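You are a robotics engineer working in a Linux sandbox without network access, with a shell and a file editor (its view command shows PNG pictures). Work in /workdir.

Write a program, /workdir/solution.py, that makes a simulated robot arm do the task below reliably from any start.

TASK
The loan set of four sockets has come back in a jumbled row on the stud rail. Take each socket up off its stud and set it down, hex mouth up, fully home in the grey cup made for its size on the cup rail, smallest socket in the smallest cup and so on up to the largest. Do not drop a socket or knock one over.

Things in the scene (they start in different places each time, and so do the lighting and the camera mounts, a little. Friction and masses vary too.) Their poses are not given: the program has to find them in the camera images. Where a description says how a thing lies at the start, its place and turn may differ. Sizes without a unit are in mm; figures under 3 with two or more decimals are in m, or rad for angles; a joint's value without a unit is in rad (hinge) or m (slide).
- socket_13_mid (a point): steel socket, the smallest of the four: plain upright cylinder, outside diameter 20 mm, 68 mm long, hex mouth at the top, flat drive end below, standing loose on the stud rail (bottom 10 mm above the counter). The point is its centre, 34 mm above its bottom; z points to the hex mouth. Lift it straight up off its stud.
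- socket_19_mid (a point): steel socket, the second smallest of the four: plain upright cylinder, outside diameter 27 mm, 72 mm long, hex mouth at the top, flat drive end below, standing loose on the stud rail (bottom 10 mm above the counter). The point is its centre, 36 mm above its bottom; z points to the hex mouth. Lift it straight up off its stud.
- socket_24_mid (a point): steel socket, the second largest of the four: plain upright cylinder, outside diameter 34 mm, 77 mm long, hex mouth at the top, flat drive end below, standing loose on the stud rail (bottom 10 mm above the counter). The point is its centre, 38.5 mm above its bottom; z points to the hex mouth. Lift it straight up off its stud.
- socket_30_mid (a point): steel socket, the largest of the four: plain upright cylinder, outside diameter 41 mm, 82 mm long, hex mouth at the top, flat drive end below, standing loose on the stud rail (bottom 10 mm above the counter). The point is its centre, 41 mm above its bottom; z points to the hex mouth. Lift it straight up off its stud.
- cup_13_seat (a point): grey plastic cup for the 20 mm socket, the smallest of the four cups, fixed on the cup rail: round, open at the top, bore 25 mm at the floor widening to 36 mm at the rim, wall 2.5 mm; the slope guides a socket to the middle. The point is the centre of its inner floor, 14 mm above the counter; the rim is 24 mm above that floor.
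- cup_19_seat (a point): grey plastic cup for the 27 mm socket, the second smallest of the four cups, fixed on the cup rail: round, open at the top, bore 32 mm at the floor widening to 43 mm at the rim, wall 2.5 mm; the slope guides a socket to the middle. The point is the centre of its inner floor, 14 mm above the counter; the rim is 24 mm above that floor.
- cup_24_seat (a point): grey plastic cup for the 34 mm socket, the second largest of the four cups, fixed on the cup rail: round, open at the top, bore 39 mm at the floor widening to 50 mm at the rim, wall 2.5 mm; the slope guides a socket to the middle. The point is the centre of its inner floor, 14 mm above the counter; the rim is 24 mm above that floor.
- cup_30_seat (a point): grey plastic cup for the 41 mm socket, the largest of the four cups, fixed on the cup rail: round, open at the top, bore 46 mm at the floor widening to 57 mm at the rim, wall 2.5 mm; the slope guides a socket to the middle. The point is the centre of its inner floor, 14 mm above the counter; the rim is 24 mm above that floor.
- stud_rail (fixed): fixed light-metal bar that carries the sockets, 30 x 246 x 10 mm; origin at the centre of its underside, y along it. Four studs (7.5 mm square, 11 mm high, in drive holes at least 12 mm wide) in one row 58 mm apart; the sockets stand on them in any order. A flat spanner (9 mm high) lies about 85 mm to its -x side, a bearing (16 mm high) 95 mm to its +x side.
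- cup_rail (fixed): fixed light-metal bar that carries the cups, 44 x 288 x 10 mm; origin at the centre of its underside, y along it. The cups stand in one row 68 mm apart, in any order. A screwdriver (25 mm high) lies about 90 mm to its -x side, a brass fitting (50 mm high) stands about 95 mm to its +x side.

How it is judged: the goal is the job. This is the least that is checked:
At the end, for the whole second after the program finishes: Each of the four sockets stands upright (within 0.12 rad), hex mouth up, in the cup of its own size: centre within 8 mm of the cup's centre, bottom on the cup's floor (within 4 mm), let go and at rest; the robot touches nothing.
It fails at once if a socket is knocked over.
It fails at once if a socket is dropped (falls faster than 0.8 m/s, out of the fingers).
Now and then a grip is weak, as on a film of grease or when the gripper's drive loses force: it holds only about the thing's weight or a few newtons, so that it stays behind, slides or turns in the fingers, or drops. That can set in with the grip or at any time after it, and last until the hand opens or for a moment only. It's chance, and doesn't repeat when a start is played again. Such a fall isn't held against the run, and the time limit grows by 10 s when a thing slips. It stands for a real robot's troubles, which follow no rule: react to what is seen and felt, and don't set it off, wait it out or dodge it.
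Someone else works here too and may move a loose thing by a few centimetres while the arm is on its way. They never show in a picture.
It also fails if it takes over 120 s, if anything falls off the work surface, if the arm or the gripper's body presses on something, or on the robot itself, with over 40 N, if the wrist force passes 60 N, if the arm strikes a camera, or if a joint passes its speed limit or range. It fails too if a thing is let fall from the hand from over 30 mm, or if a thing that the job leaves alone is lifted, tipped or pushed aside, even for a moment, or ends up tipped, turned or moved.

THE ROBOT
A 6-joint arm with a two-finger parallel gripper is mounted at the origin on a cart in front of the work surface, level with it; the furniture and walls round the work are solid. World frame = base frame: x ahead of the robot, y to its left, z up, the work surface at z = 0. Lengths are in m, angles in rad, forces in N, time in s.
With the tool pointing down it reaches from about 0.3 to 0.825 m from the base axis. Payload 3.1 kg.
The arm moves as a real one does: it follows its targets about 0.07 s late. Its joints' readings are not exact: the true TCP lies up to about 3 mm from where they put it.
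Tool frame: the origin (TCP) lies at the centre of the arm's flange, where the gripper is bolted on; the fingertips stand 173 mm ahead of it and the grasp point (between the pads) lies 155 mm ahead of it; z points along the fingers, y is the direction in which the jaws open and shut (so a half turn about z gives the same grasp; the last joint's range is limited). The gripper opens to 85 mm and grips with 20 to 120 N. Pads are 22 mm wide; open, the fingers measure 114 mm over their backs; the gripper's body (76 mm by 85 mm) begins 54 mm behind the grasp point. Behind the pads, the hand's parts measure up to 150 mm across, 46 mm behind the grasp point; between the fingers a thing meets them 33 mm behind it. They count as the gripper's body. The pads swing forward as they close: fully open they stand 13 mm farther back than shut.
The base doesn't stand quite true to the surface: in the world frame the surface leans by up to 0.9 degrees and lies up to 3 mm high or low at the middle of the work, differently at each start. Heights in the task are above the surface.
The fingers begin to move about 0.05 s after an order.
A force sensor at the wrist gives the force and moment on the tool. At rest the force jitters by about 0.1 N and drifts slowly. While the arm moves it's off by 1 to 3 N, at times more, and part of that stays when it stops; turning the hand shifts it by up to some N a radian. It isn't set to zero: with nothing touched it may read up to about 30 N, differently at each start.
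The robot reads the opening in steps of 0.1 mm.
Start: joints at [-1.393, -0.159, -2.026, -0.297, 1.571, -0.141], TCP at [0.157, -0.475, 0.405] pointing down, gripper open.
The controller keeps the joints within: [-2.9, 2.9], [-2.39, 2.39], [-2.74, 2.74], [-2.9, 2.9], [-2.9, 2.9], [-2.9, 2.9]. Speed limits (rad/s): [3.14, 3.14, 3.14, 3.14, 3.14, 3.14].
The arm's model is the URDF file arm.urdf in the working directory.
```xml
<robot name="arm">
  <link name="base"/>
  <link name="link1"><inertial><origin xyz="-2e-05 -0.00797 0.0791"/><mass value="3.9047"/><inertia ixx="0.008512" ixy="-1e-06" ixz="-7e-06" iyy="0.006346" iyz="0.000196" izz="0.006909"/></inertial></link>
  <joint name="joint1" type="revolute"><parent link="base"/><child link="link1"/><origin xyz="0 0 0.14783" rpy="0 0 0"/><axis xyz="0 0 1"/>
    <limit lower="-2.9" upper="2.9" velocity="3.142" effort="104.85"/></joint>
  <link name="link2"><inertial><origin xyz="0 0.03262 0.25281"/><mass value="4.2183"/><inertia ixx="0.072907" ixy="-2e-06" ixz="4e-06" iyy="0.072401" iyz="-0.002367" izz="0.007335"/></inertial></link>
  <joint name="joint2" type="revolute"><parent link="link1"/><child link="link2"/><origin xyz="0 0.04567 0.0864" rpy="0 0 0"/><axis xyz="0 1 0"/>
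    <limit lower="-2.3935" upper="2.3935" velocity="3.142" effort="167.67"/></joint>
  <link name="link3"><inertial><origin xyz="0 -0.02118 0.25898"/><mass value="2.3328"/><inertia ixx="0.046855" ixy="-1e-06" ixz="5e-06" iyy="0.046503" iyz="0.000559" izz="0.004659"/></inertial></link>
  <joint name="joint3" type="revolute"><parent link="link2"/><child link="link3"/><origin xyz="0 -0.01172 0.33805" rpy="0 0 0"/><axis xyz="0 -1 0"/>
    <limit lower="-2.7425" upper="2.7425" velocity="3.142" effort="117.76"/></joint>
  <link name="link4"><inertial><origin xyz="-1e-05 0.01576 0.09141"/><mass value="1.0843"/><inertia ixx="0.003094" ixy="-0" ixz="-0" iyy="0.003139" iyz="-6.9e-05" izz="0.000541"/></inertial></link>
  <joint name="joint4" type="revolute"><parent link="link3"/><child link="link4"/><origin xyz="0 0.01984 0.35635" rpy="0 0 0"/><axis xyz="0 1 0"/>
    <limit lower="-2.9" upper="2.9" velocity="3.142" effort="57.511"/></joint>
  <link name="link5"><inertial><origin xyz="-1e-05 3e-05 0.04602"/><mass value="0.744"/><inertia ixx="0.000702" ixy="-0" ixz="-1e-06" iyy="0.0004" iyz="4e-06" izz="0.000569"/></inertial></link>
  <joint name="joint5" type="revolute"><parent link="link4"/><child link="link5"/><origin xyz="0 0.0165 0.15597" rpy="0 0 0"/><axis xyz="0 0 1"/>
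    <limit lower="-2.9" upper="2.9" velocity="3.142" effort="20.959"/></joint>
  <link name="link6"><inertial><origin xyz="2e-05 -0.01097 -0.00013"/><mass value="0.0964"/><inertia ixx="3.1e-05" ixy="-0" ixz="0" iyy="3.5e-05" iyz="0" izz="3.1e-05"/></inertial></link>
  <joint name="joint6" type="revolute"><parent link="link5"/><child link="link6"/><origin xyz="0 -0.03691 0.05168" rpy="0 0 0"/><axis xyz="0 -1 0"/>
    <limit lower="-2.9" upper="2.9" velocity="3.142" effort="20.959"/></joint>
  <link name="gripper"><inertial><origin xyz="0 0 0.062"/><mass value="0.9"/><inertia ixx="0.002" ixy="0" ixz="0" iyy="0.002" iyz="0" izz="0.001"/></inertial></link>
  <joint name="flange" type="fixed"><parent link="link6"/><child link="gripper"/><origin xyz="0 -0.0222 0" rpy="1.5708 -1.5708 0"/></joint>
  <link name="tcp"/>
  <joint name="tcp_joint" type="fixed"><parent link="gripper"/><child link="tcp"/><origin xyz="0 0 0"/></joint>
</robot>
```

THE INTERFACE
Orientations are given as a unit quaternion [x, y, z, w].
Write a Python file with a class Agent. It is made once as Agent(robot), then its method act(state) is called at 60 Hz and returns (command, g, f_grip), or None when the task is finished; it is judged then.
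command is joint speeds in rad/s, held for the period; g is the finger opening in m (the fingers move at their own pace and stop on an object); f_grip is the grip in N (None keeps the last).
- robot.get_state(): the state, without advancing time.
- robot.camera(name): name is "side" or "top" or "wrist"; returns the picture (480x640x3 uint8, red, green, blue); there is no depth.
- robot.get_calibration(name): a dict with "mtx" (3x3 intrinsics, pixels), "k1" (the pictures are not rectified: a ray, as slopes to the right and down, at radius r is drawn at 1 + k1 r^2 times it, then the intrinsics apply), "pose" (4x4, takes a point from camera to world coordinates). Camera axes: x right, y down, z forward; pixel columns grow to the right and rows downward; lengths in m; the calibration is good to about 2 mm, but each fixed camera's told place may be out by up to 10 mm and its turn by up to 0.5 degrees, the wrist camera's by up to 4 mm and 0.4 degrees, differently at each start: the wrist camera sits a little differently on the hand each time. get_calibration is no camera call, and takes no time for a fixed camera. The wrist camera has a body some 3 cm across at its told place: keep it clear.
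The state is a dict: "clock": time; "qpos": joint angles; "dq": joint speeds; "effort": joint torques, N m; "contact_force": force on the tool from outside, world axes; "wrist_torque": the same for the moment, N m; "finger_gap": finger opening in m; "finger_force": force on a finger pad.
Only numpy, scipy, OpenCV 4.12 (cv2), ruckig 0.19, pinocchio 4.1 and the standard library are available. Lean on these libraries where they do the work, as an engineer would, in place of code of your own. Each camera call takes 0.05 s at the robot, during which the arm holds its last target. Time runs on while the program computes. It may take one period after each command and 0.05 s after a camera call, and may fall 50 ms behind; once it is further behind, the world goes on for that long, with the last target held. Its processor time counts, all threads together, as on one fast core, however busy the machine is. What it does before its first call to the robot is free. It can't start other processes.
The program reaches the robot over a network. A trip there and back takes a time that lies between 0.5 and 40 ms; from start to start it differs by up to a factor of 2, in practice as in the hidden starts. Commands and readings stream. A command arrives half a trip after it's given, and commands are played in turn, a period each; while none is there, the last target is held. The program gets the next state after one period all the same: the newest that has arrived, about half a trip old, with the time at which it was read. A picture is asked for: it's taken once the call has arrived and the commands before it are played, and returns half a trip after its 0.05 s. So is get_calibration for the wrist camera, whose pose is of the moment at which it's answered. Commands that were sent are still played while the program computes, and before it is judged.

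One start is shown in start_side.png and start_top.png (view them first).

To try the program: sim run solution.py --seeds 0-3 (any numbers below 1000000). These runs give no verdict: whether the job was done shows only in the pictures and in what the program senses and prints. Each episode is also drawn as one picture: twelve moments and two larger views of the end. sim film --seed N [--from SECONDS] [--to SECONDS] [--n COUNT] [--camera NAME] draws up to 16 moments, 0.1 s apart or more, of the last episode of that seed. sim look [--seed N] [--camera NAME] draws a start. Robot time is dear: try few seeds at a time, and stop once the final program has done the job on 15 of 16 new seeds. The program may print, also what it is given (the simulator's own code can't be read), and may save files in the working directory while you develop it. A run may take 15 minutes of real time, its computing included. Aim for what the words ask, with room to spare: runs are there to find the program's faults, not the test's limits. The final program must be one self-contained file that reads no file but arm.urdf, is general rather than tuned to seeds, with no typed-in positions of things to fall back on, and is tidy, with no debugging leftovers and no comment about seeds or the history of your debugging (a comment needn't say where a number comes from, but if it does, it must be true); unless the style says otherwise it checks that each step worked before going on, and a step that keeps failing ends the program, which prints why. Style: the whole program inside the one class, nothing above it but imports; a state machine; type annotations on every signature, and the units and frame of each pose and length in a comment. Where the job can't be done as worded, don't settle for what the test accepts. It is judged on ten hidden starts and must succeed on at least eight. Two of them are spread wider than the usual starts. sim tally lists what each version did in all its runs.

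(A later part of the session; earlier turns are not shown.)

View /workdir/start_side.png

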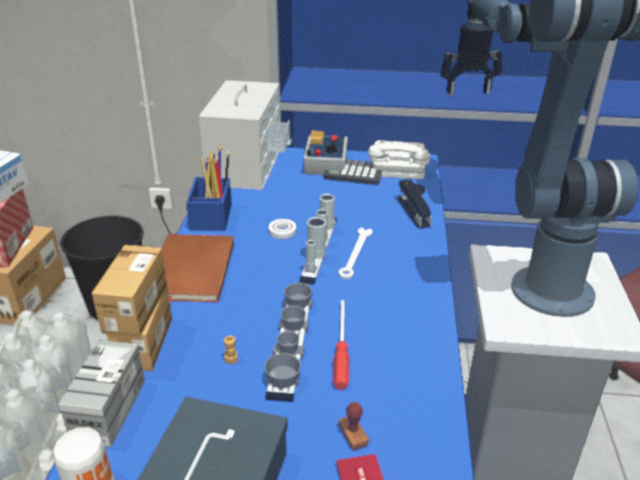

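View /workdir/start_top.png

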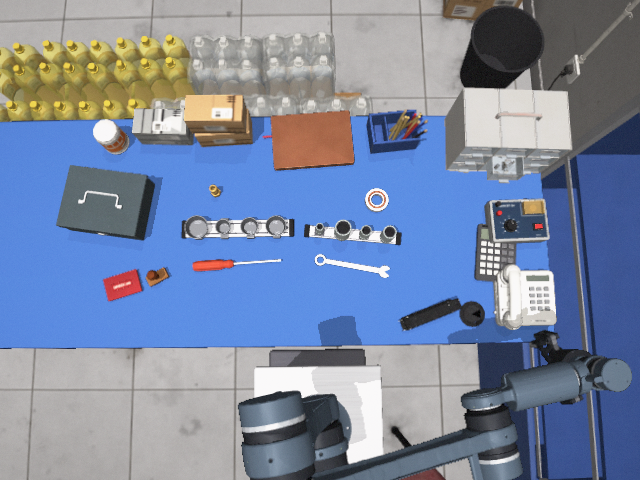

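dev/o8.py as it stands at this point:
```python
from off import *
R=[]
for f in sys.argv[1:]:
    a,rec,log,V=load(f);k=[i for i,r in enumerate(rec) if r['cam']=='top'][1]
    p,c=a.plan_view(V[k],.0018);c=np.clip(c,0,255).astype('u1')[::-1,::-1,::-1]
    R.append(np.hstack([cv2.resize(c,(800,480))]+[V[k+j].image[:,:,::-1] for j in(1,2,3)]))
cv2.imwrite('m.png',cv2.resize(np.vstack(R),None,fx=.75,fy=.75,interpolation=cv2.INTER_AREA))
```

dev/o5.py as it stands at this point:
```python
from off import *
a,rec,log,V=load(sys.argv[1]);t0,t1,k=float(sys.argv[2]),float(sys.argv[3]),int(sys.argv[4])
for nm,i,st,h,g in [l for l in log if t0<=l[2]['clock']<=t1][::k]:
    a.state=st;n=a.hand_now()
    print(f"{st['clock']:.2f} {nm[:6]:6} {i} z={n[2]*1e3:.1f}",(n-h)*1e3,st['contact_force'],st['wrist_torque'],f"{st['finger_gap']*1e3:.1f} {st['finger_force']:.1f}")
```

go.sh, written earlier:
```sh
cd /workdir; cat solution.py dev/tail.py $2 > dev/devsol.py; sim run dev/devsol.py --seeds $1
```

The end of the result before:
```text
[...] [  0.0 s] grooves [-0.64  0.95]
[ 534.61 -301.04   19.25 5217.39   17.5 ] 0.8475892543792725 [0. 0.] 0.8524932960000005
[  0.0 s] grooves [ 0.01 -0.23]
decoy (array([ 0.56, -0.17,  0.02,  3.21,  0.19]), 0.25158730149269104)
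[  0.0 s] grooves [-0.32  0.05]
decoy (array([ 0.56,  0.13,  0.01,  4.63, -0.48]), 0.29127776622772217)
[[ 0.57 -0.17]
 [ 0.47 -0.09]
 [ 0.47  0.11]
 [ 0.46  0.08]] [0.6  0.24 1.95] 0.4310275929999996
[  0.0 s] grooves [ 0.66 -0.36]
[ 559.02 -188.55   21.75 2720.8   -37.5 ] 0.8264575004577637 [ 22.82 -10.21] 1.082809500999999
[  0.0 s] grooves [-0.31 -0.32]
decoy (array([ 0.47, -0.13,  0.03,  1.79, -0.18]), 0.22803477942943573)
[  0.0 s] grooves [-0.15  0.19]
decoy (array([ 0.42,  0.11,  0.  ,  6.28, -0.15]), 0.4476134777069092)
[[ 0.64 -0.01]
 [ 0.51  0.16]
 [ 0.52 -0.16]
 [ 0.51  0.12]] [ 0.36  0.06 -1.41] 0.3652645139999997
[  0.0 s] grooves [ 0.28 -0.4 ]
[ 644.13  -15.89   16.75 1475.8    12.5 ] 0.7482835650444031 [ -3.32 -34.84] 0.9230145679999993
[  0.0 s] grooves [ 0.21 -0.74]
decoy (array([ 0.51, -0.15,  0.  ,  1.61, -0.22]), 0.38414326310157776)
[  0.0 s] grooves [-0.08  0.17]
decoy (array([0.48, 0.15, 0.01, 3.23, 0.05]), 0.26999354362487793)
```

```bash
cd /workdir; sh dev/go.sh 30-33 dev/drop.py | grep -v 'printed\|rail \|hover\|grip 0\|down \|\] cups\|\] sockets\|grooves'
```

```text
seed 30: ran (100.44 s, 1.88 s of it while the program computed)
  peaks (forces smoothed over 0.04 s; joint_speed as a share of its limit): {'wrist_N': 16.72, 'joint_speed': 0.81}
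    tag 1097_19123
    [ 10.3 s] [-0.6 -1.4 -1.7 -3.4  0.7  0.3  2.7 -0.8 -2.3 -0.8] 0.17 0.71
    [ 16.7 s] HOLD [-0.12  0.    2.85 30.  ] 0.81 0.0395 81.9
    [ 21.1 s] placed 3 [0.56 0.56 0.  ] 0.84
    FORCED DROP 2 [ 0.48 -0.13  0.17  1.54  0.  ]
    [ 26.7 s] 34 mm socket: lost on the way across
    [ 34.6 s] search 0.456 -0.006 stand [465.5  -0.5  77.5] 0.11 lie [ 467.75   -9.75   13.75 4819.89    5.  ] 0.76 clearing [ 0.57 -0.04 -1.64]
    [ 39.8 s] felt 1.0 [-10.69   1.43  13.27]
    [ 40.9 s] took 0.0318 79.6
    [ 45.5 s] felt 0.9 [-2.75  0.23  9.16]
    [ 50.5 s] laid [ 568.25  -39.75   15.5  4639.89  -10.  ] 0.77
    [ 55.8 s] felt -1.3 [-7.87  0.68  7.93]
    [ 56.9 s] took 0.0320 79.3
    [ 62.6 s] felt -0.9 [-2.5   0.32  8.8 ]
    [ 74.7 s] placed 2 [0.75 0.19 0.  ] 0.81
    [ 85.6 s] placed 1 [0.75 0.   0.  ] 0.89
    [ 92.6 s] HOLD [ 1.13  0.   -1.05  0.  ] 0.79 0.0194 17.5
    [ 96.1 s] HOLD [-0.12  0.   -4.65  5.  ] 0.75 0.0196 17.6
    [ 97.4 s] placed 0 [-0.19 -0.19  0.  ] 0.86
    [ 99.0 s] placed 0 [-0.56 -2.81  0.  ] 0.91
    [ 99.0 s] placed 1 [ 0.56 -1.31  0.  ] 0.95
    [ 99.0 s] placed 2 [ 0.38 -1.5   0.  ] 0.94
    [ 99.0 s] placed 3 [ 0.56 -1.13  0.  ] 0.90
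    [ 99.0 s] all four sockets stand in their cups
seed 31: ran (100.82 s, 2.05 s of it while the program computed)
  peaks (forces smoothed over 0.04 s; joint_speed as a share of its limit): {'wrist_N': 15.17, 'joint_speed': 0.82}
    tag 0325_19122
    [ 10.2 s] [-3.8  1.9  1.7 -1.2 -3.8 -0.4  0.4  0.7 -0.   2.4] 0.20 0.75
    FORCED DROP 3 [ 0.53 -0.05  0.18  1.44  0.  ]
    [ 16.2 s] 41 mm socket: lost on the way across
    [ 23.8 s] search 0.598 -0.278 stand [ 591.5  -251.75   73.5 ] 0.11 lie [ 586.25 -280.75   19.75 5072.39   15.  ] 0.78 clearing [ 0.43  0.08 -1.39]
    [ 29.1 s] felt -0.4 [-5.46  2.59  7.7 ]
    [ 30.3 s] took 0.0390 80.8
    [ 35.8 s] felt -0.1 [-2.03  0.08 10.9 ]
    [ 40.9 s] laid [ 427.25   79.     20.75 4889.89   10.  ] 0.75
    [ 46.4 s] felt -2.9 [-9.6   0.86 11.71]
    [ 47.5 s] took 0.0393 80.5
    [ 53.0 s] felt -0.4 [-2.49  0.04 10.32]
    [ 65.2 s] placed 3 [ 0.   -1.31  0.  ] 0.74
    [ 75.7 s] placed 2 [ 0.38 -0.94  0.  ] 0.77
    [ 86.9 s] placed 0 [-0.19 -1.88  0.  ] 0.79
    [ 97.8 s] placed 1 [ 0.19 -1.5   0.  ] 0.77
    [ 99.3 s] placed 0 [-0.19 -2.81  0.  ] 0.89
    [ 99.3 s] placed 1 [ 0.56 -2.44  0.  ] 0.95
    [ 99.3 s] placed 2 [ 0.56 -2.25  0.  ] 0.93
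    [ 99.3 s] placed 3 [ 0.38 -2.44  0.  ] 0.89
    [ 99.3 s] all four sockets stand in their cups
seed 32: ran (52.33 s, 2.52 s of it while the program computed)
  peaks (forces smoothed over 0.04 s; joint_speed as a share of its limit): {'wrist_N': 7.77, 'joint_speed': 0.74}
    tag 0247_19123
    [ 10.3 s] [-0.9  0.3  1.7 -0.9  2.3  1.2 -0.1 -2.3  2.8  1.1] 0.17 0.77
    [ 20.0 s] placed 0 [ 0.94 -0.75  0.  ] 0.80
    FORCED DROP 3 [ 0.47 -0.11  0.18  1.64  0.  ]
    [ 25.4 s] 41 mm socket: lost on the way across
    [ 33.0 s] search 0.494 -0.196 stand [ 484.25 -206.75   81.  ] 0.20 lie [ 476.25 -222.75   32.   4827.39 -182.5 ] 0.28 clearing [ 0.63 -0.24 -1.93]
    [ 39.0 s] search 0.468 0.114 stand [454.  125.5  82.5] 0.18 lie [ 426.75  101.75   -2.25 6354.89   -2.5 ] 0.42 clearing [ 0.63 -0.24 -1.93]
    [ 44.8 s] search 0.476 -0.102 stand [ 468.25 -117.5    68.25] 0.24 lie [ 470.25 -136.     10.25 1645.8  -342.5 ] 0.37 clearing [ 0.63 -0.24 -1.93]
    [ 50.7 s] search 0.457 0.075 stand [431.19  47.87  82.5 ] 0.11 lie [ 422.69  111.87    2.25   -6.7  -197.5 ] 0.42 clearing [ 0.63 -0.24 -1.93]
    [ 50.7 s] giving up in state 'search': the socket is not found, neither upright nor on its side
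seed 33: ran (54.34 s, 1.87 s of it while the program computed)
  peaks (forces smoothed over 0.04 s; joint_speed as a share of its limit): {'wrist_N': 56.69, 'joint_speed': 0.76}
    tag 3170_19122
    [ 10.2 s] [-0.4  3.6  0.1 -3.8 -1.7 -0.4  0.5  1.6  0.5 -2.4] 0.16 0.53
    [ 20.4 s] placed 1 [ 2.44 -0.94  0.  ] 0.66
    FORCED DROP 3 [ 0.51 -0.05  0.18  1.68  0.  ]
    [ 26.3 s] 41 mm socket: lost on the way across
    [ 34.2 s] search 0.644 0.000 stand [644.5   43.25  83.25] 0.14 lie [ 644.75   -9.5    17.   1510.8     5.  ] 0.75 clearing [ 0.36  0.06 -1.41]
    [ 38.8 s] felt 15.4 [-1.6  -0.08 21.9 ]
    [ 40.3 s] took 0.0373 80.8
    [ 45.2 s] felt 14.1 [-3.55  0.15 17.68]
    [ 51.9 s] laid [ 351.     57.5    20.75 4859.89    7.5 ] 0.73
    [ 53.0 s] giving up in state 'stand_up': hand pose [0.35 0.07 0.2  0.41 0.3 ] is out of reach
seed 30 drawn, picture: /workdir/pics/film_32_30.png
seed 31 drawn, picture: /workdir/pics/film_32_31.png
seed 32 drawn, picture: /workdir/pics/film_32_32.png
seed 33 drawn, picture: /workdir/pics/film_32_33.png
4 run
```

```bash
cd /workdir; python dev/o8.py data/r0247_19123.pk data/r3170_19122.pk; python dev/o5.py data/r3170_19122.pk 38.2 41 4; sim film --seed 30 --from 51 --to 66 --n 16
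```

View /workdir/m.png

```text
38.20 fetch  3 z=60.8 [-0.06 -0.27  4.14 -0.23  0.36] [0.35 0.47 5.42] [0.   0.04 0.02] 53.0 0.0
38.27 fetch  3 z=56.2 [-0.04 -0.07  4.14  0.07  0.36] [0.16 0.11 5.05] [-0.01  0.02 -0.02] 53.0 0.0
38.33 fetch  3 z=51.5 [-0.04  0.04  4.14  0.23  0.36] [-0.14 -0.22  5.18] [-0.01  0.04 -0.01] 53.0 0.0
38.40 fetch  3 z=46.8 [-0.03  0.09  4.14  0.32  0.36] [0.72 0.26 4.97] [ 0.02  0.03 -0.  ] 53.0 0.0
38.47 fetch  3 z=42.2 [-0.03  0.12  4.14  0.36  0.36] [1.06 0.27 5.45] [0.01 0.04 0.01] 53.0 0.0
38.53 fetch  3 z=37.5 [-0.03  0.12  4.14  0.36  0.36] [0.28 0.05 4.95] [-0.02  0.03 -0.  ] 53.0 0.0
38.60 fetch  3 z=32.8 [-0.02  0.12  4.14  0.36  0.36] [ 0.05 -0.39  4.86] [0.   0.05 0.01] 53.0 0.0
38.67 fetch  3 z=28.4 [0.19 0.09 4.39 0.42 0.42] [-5.78  0.96 18.7 ] [0.14 0.57 0.02] 53.0 8.4
38.73 fetch  3 z=27.6 [ 1.39 -0.21  5.82  7.06  5.29] [-36.38   5.41  44.12] [1.03 5.73 0.13] 53.0 19.9
38.80 fetch  3 z=27.5 [ 1.68  0.02  5.65  4.5  11.08] [-43.46   3.98  48.17] [0.58 7.   0.03] 53.0 21.7
38.87 fetch  3 z=27.9 [ 3.13 -0.1   6.01  4.38  7.37] [-11.55   1.55  31.1 ] [0.27 1.15 0.04] 53.0 13.9
38.93 fetch  3 z=27.9 [ 3.1  -0.11  4.56  5.46  9.14] [-13.48   1.86  30.57] [0.29 1.77 0.03] 53.0 13.0
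39.00 fetch  3 z=27.9 [ 3.08 -0.09  2.58  6.04 10.8 ] [-12.74   1.6   29.57] [0.26 1.72 0.  ] 53.0 12.5
39.07 fetch  3 z=28.1 [ 2.74 -0.06  0.81  5.82 10.27] [-2.93  0.44 21.31] [ 0.02  0.17 -0.01] 53.0 8.2
39.13 fetch  3 z=28.5 [ 2.28 -0.01 -0.87  5.39  9.  ] [ 7.39 -0.74 11.67] [-0.2  -1.5  -0.02] 53.0 3.5
39.20 fetch  3 z=28.6 [ 1.28  0.14 -2.75  4.59  6.1 ] [ 1.66  0.57 11.08] [-0.02 -0.37 -0.01] 53.0 3.5
39.27 fetch  3 z=28.8 [ 0.41  0.24 -3.61  3.87  3.71] [2.52 0.13 7.27] [-0.02 -0.45  0.01] 53.0 1.2
39.33 fetch  3 z=28.9 [-0.29  0.29 -3.49  3.23  3.02] [1.85 0.02 6.15] [-0.03 -0.26 -0.01] 53.0 0.6
39.40 fetch  3 z=29.0 [-0.68  0.49 -3.4   2.49  2.12] [ 0.65 -0.06  5.28] [-0.02 -0.03 -0.  ] 53.0 0.2
39.47 fetch  3 z=29.3 [-0.82  0.7  -3.13  2.28  1.27] [0.4  0.1  4.62] [ 0.    0.03 -0.  ] 53.0 0.0
39.53 fetch  3 z=30.1 [-0.62  0.74 -2.33  2.05  0.92] [0.7  0.23 4.63] [ 0.01  0.02 -0.02] 53.0 0.0
39.60 fetch  3 z=30.8 [-0.46  0.82 -1.64  1.95  0.65] [0.7  0.24 4.44] [0.01 0.03 0.01] 53.0 0.0
39.67 fetch  3 z=31.3 [-0.34  0.82 -1.12  1.79  0.47] [0.55 0.08 4.59] [-0.    0.04  0.  ] 53.0 0.0
39.73 fetch  3 z=31.7 [-0.24  0.88 -0.73  1.75  0.3 ] [0.58 0.04 4.78] [0.   0.04 0.  ] 51.6 0.0
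39.80 fetch  3 z=31.9 [-0.18  0.86 -0.47  1.55  0.24] [ 2.72 -0.05  4.06] [-0.12 -0.53 -0.01] 42.2 1.7
39.87 fetch  3 z=32.9 [0.2  0.69 0.47 2.56 1.2 ] [ 1.56 -0.08  4.36] [-0.07 -0.12 -0.02] 37.3 80.5
39.93 fetch  3 z=32.8 [0.18 0.68 0.41 2.43 0.67] [0.21 0.21 6.85] [0.04 0.14 0.02] 37.3 80.8
40.00 fetch  3 z=32.8 [0.17 0.69 0.42 2.38 0.52] [ 0.37 -0.24  6.7 ] [-0.03  0.02  0.02] 37.3 80.8
40.07 fetch  3 z=32.8 [0.17 0.68 0.41 2.3  0.26] [0.25 0.04 6.93] [-0.03  0.07 -0.01] 37.3 80.8
40.13 fetch  3 z=32.8 [0.17 0.68 0.41 2.3  0.28] [ 0.33 -0.06  7.02] [-0.01  0.06  0.02] 37.3 80.8
40.20 fetch  3 z=32.8 [0.17 0.68 0.41 2.3  0.29] [ 0.36 -0.07  6.99] [-0.02  0.07  0.01] 37.3 80.8
40.27 fetch  3 z=32.8 [0.14 0.69 0.41 2.23 0.22] [ 1.65 -0.06  6.89] [-0.05 -0.23 -0.03] 37.3 80.8
40.33 fetch  3 z=32.8 [ 0.13  0.69 -0.17  2.19  0.19] [ 2.22 -0.22  6.86] [-0.05 -0.27 -0.04] 37.3 80.8
40.40 fetch  3 z=32.9 [-0.62  0.8  -3.98  2.19 -0.13] [1.3  0.13 3.02] [-0.04 -0.09 -0.02] 37.3 80.5
40.47 fetch  3 z=35.0 [ -2.11   0.83 -10.23   2.3    0.5 ] [ 0.19  1.21 -0.31] [-0.06  0.08 -0.01] 37.3 80.5
40.53 fetch  3 z=42.9 [ -2.9    0.04 -15.1    1.76   2.97] [1.18 0.6  0.94] [-0.07 -0.01 -0.01] 37.3 80.5
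40.60 fetch  3 z=54.8 [ -4.4   -0.45 -20.28   0.69   2.94] [ 0.68 -0.79 -0.05] [-0.09  0.03 -0.01] 37.3 80.5
40.67 fetch  3 z=70.1 [ -5.71  -0.86 -24.02  -0.27   2.58] [-0.27  0.17 -0.46] [-0.09  0.09  0.02] 37.3 80.5
40.73 fetch  3 z=89.9 [ -4.9   -1.38 -21.87  -0.86   2.94] [0.44 0.27 1.51] [-0.13  0.04  0.  ] 37.3 80.6
40.80 fetch  3 z=108.9 [ -3.65  -1.6  -16.42  -0.86   3.47] [0.79 0.72 2.56] [-0.1   0.01 -0.01] 37.3 80.6
40.87 fetch  3 z=123.0 [ -3.19  -1.68 -11.45  -0.86   3.72] [0.59 0.17 2.93] [-0.09  0.05  0.  ] 37.3 80.6
40.93 fetch  3 z=131.7 [-3.25 -1.66 -7.36 -0.84  3.73] [0.22 0.06 2.97] [-0.08  0.07 -0.  ] 37.3 80.6
41.00 fetch  3 z=136.2 [-2.93 -1.51 -3.83 -1.72  2.7 ] [ 0.53 -0.04  2.73] [-0.09  0.04  0.  ] 37.3 80.6
picture: /workdir/pics/part_0_30.png
Traceback (most recent call last):
  File "/workdir/dev/o8.py", line 5, in <module>
    p,c=a.plan_view(V[k],.0018);c=np.clip(c,0,255).astype('u1')[::-1,::-1,::-1]
        ^^^^^^^^^^^
AttributeError: 'Agent' object has no attribute 'plan_view'
```

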